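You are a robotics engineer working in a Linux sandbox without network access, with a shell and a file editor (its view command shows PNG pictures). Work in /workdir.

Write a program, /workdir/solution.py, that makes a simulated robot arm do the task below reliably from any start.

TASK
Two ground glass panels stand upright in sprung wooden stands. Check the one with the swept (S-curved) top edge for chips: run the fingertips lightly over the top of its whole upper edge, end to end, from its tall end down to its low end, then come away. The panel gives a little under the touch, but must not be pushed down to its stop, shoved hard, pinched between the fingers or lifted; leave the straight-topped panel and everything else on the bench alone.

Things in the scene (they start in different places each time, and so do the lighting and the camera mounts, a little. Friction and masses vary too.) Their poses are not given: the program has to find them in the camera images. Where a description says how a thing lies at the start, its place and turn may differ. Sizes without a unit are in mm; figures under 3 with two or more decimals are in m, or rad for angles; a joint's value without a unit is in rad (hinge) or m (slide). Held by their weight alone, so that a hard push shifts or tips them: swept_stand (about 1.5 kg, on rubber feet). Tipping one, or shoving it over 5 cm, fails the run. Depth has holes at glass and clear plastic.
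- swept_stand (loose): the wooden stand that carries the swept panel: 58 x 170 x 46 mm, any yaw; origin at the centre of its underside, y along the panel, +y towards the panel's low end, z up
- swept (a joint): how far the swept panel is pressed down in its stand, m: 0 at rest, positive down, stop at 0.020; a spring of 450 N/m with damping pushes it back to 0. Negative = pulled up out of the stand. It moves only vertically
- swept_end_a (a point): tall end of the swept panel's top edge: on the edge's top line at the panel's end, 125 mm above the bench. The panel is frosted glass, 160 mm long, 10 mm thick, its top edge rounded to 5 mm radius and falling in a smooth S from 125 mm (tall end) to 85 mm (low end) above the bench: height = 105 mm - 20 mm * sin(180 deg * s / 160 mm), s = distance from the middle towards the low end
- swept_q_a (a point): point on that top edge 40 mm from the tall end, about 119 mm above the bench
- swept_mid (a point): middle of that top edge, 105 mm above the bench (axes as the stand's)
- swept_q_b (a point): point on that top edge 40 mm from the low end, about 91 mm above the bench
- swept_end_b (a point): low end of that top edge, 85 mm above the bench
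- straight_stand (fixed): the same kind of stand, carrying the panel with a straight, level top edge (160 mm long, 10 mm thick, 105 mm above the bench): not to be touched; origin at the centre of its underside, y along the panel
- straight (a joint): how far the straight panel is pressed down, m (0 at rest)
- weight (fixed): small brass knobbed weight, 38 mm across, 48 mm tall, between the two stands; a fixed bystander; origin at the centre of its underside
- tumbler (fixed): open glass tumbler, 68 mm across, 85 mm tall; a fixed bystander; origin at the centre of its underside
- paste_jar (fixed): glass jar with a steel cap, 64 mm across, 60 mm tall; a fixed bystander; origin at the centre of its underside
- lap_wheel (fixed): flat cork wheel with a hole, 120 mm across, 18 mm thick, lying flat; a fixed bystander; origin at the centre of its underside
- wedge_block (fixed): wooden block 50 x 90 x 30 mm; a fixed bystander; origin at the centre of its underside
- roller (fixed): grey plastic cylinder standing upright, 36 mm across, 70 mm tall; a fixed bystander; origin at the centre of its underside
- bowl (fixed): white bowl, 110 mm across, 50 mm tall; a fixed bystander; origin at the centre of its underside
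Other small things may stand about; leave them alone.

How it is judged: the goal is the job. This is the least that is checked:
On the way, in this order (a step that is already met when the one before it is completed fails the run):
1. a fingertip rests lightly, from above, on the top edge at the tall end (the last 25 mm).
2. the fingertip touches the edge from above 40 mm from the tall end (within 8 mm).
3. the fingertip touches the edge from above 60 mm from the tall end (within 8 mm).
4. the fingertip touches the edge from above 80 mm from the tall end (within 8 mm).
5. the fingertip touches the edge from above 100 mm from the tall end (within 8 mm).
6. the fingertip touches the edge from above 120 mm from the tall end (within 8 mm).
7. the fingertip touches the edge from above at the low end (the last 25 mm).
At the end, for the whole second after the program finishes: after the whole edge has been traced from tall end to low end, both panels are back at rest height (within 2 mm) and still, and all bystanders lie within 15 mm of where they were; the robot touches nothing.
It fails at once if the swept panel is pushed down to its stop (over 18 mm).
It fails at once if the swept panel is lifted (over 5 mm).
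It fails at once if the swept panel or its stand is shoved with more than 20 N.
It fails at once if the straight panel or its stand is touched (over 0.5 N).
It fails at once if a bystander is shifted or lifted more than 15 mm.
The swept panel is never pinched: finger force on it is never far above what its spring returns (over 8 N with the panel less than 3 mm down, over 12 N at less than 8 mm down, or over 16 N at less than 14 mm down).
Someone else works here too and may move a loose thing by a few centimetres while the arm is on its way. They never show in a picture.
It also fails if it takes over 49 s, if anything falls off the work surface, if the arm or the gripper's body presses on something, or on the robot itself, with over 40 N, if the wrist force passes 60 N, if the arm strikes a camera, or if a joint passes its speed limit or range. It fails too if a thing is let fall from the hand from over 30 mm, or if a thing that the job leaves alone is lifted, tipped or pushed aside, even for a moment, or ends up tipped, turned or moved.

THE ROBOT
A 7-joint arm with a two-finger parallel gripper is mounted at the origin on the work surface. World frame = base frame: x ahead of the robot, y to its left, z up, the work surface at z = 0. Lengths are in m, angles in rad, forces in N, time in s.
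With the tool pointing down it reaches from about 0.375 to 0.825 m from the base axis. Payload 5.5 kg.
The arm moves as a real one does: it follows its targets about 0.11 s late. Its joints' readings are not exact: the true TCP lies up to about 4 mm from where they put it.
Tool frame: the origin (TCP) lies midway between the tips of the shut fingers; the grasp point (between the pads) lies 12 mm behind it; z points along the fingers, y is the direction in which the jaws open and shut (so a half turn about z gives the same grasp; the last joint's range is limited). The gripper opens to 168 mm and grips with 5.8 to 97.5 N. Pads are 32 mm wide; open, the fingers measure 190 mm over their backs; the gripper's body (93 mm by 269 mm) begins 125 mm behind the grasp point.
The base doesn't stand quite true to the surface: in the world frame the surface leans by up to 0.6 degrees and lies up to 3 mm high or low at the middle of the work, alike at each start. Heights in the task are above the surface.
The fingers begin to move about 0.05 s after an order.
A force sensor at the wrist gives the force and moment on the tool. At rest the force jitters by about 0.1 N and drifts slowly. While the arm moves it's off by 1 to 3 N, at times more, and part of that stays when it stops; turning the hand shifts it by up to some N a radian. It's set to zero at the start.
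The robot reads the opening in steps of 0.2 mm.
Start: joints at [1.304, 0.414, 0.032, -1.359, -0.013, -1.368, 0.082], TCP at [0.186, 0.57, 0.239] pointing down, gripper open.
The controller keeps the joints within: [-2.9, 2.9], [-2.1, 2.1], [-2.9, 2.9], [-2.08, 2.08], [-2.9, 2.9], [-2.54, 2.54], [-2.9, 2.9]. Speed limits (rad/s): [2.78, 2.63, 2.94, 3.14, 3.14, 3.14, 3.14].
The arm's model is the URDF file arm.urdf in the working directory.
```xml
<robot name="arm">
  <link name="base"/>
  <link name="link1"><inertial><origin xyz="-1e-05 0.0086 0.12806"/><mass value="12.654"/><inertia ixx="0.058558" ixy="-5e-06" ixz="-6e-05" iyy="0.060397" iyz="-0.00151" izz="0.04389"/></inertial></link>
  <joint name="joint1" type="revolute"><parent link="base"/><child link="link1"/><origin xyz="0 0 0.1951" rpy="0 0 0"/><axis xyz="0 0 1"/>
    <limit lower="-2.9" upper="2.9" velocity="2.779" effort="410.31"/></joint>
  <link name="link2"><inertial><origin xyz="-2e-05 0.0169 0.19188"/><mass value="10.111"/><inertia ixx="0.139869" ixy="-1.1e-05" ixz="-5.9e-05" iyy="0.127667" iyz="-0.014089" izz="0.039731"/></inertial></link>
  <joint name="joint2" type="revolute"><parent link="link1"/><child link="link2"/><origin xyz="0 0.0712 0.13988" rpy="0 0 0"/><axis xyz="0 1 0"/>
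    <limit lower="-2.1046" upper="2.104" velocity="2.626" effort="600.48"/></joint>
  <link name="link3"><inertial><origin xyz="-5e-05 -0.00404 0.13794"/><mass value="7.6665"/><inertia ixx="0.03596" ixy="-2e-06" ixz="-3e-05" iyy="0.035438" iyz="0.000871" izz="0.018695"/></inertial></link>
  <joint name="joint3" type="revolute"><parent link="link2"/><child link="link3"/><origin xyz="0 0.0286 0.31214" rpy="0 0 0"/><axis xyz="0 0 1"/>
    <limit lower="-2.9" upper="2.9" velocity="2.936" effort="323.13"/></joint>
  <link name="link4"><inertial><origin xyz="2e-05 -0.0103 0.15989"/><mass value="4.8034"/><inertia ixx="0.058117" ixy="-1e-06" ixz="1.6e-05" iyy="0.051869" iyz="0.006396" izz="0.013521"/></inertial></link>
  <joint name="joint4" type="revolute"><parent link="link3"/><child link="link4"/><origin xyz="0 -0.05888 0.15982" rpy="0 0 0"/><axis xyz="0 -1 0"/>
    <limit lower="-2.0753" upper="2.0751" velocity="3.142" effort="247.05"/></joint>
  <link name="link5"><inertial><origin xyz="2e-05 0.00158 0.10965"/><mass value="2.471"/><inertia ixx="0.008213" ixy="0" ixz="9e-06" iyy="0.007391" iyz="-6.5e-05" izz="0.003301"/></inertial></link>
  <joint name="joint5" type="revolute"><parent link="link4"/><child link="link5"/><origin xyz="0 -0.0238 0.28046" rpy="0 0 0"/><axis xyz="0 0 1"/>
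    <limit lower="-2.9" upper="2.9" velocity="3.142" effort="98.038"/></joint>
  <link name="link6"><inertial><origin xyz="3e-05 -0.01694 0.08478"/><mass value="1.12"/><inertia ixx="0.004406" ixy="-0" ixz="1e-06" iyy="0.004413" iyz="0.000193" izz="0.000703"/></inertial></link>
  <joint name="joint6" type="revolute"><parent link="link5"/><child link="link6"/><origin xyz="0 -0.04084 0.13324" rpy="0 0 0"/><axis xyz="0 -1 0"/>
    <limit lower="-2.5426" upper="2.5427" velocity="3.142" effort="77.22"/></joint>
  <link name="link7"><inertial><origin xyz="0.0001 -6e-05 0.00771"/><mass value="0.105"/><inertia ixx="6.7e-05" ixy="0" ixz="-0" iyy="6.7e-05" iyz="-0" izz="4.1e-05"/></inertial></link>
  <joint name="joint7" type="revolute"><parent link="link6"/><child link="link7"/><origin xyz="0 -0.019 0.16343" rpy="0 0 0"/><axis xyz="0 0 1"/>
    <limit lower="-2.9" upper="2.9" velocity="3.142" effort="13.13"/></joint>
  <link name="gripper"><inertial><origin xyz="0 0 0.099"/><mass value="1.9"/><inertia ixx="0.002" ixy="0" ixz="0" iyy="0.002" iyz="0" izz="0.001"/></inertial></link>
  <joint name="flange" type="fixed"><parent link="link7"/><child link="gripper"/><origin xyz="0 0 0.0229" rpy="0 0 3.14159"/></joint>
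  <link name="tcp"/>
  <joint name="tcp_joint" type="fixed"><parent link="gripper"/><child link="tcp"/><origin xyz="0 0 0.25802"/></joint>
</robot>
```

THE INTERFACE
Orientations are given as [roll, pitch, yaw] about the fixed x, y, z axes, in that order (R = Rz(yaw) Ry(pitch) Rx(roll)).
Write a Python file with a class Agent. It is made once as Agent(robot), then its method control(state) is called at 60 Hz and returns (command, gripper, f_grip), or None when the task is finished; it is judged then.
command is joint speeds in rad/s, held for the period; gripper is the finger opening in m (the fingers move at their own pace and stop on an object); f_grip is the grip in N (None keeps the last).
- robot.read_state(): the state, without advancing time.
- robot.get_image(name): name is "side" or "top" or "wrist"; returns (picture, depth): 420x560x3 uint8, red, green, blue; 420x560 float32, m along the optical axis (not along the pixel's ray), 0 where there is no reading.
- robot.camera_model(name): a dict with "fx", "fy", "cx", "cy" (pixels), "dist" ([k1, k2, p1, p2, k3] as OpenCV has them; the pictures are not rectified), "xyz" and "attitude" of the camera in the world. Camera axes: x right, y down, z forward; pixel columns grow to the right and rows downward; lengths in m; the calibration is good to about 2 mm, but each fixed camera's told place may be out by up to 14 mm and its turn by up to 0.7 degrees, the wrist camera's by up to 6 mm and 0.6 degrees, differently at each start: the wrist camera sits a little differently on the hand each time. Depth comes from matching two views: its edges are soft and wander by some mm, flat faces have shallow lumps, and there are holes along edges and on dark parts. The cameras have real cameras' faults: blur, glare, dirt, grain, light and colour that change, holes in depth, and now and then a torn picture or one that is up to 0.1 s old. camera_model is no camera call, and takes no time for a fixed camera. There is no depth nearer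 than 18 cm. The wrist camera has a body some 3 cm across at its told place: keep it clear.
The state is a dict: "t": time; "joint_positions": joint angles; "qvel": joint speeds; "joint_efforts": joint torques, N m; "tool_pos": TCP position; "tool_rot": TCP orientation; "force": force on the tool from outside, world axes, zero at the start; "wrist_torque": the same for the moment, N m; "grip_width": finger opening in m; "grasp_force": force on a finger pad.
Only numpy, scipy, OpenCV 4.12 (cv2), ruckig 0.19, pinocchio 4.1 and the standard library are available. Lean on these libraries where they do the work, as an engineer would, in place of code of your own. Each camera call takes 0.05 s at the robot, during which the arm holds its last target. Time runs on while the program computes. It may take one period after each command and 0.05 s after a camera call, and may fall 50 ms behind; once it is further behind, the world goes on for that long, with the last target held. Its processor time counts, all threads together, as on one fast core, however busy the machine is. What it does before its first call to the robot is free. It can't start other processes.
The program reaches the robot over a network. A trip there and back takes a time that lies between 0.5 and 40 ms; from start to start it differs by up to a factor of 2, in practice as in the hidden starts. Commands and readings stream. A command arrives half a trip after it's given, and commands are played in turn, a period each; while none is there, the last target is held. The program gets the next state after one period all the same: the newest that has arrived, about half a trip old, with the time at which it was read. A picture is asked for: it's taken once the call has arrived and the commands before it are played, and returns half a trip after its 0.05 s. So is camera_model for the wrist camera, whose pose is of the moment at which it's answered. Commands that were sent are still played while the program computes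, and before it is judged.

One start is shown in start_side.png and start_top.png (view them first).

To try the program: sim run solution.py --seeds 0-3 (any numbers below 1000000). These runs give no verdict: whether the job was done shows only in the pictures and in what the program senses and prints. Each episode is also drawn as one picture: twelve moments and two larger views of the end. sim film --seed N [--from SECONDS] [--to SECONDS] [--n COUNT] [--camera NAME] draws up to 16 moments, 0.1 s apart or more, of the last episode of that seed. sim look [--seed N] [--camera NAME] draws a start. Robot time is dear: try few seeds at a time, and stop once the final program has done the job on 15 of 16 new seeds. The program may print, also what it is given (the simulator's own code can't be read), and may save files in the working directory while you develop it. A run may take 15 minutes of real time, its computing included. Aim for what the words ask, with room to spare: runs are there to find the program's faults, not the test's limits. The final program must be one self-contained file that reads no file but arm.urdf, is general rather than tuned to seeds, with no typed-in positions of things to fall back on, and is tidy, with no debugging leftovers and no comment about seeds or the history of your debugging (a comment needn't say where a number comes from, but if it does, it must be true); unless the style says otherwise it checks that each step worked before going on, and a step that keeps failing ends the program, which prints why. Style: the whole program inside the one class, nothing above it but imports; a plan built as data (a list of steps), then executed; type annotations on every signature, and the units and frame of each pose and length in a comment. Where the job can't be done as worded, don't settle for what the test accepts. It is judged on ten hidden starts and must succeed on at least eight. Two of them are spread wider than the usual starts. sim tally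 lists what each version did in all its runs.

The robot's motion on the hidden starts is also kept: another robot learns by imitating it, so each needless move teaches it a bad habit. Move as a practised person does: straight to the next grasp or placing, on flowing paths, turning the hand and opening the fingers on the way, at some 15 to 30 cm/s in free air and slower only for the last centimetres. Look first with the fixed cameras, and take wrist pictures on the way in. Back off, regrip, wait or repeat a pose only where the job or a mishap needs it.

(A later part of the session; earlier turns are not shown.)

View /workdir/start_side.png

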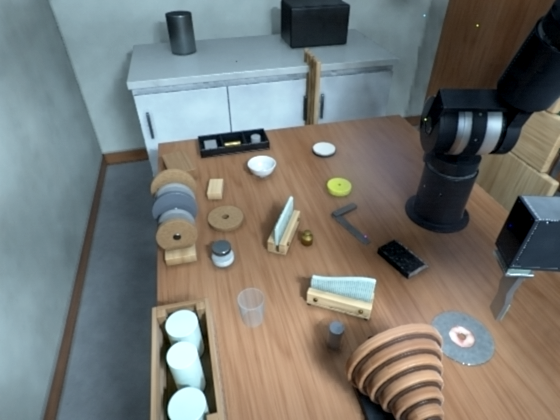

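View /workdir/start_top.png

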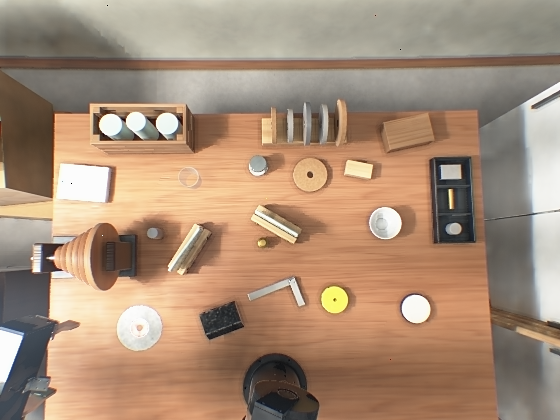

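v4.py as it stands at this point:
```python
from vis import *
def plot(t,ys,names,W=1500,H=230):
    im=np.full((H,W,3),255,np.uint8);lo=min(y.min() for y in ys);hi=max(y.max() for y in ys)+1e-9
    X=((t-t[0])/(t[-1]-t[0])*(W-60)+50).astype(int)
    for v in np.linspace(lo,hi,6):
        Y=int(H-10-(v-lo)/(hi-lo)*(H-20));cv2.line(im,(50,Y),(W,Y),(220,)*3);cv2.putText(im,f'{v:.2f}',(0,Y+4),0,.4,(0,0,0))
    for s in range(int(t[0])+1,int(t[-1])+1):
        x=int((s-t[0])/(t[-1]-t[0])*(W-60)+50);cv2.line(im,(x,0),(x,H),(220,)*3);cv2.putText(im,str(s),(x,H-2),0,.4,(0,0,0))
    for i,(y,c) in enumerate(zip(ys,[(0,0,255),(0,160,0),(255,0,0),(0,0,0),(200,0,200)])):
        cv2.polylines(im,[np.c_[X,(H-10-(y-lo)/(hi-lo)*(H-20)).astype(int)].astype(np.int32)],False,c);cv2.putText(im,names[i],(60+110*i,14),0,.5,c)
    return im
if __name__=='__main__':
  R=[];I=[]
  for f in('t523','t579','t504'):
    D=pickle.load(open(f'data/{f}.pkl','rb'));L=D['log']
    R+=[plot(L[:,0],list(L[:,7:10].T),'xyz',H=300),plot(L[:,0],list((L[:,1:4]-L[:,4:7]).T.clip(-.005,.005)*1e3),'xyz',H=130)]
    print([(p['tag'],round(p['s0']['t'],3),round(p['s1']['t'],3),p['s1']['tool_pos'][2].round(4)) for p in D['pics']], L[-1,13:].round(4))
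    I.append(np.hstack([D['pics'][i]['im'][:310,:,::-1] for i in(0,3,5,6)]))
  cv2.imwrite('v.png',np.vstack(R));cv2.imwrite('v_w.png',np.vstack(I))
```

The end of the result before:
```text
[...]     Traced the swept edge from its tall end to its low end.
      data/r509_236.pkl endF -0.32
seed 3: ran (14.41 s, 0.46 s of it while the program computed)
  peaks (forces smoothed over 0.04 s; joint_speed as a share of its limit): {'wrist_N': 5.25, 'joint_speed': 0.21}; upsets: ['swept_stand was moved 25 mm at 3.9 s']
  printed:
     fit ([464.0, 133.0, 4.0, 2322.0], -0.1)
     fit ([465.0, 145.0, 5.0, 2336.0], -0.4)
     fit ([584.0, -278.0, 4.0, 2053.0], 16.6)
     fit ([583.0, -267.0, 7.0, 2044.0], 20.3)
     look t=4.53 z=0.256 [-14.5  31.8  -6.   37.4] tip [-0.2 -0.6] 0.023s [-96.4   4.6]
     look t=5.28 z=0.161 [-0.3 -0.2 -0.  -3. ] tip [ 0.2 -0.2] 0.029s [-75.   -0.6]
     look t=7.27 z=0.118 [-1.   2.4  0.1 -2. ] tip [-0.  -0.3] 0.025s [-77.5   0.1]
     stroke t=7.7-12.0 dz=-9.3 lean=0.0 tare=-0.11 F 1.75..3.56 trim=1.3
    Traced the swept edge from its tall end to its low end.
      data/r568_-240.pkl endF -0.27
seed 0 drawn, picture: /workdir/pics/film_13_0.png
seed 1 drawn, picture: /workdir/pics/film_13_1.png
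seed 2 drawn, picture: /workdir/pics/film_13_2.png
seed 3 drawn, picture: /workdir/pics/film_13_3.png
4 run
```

```bash
cd /workdir; cat > v6.py <<'E'
from v4 import *
import sys
R=[];I=[]
for f in sys.argv[1:]:
    D=pickle.load(open(f,'rb'));L=D['log'];t=L[:,0]
    v=np.linalg.norm(L[4:,1:4]-L[:-4,1:4],axis=1)/np.maximum(t[4:]-t[:-4],1e-3)
    R.append(np.hstack([plot(t,[L[:,9]-D['tare']],['Fz'],W=900,H=220),plot(t[2:-2],[v,L[2:-2,3]],['v','z'],W=900,H=220)]))
    W=[p[1][0] for p in D['pics'] if p[0]=='wrist']
    I.append(np.hstack([cv2.resize(w[170:290,a:a+240,::-1],None,fx=2.5,fy=2.5,interpolation=cv2.INTER_CUBIC) for w,a in((W[0],180),(W[-2],180),(W[-1],180))]))
cv2.imwrite('v.png',np.vstack(R));cv2.imwrite('v_w.png',np.vstack(I))
E
python v6.py data/r509_244.pkl data/r590_-166.pkl data/r509_236.pkl data/r568_-240.pkl
```

View /workdir/v.png

View /workdir/v_w.png

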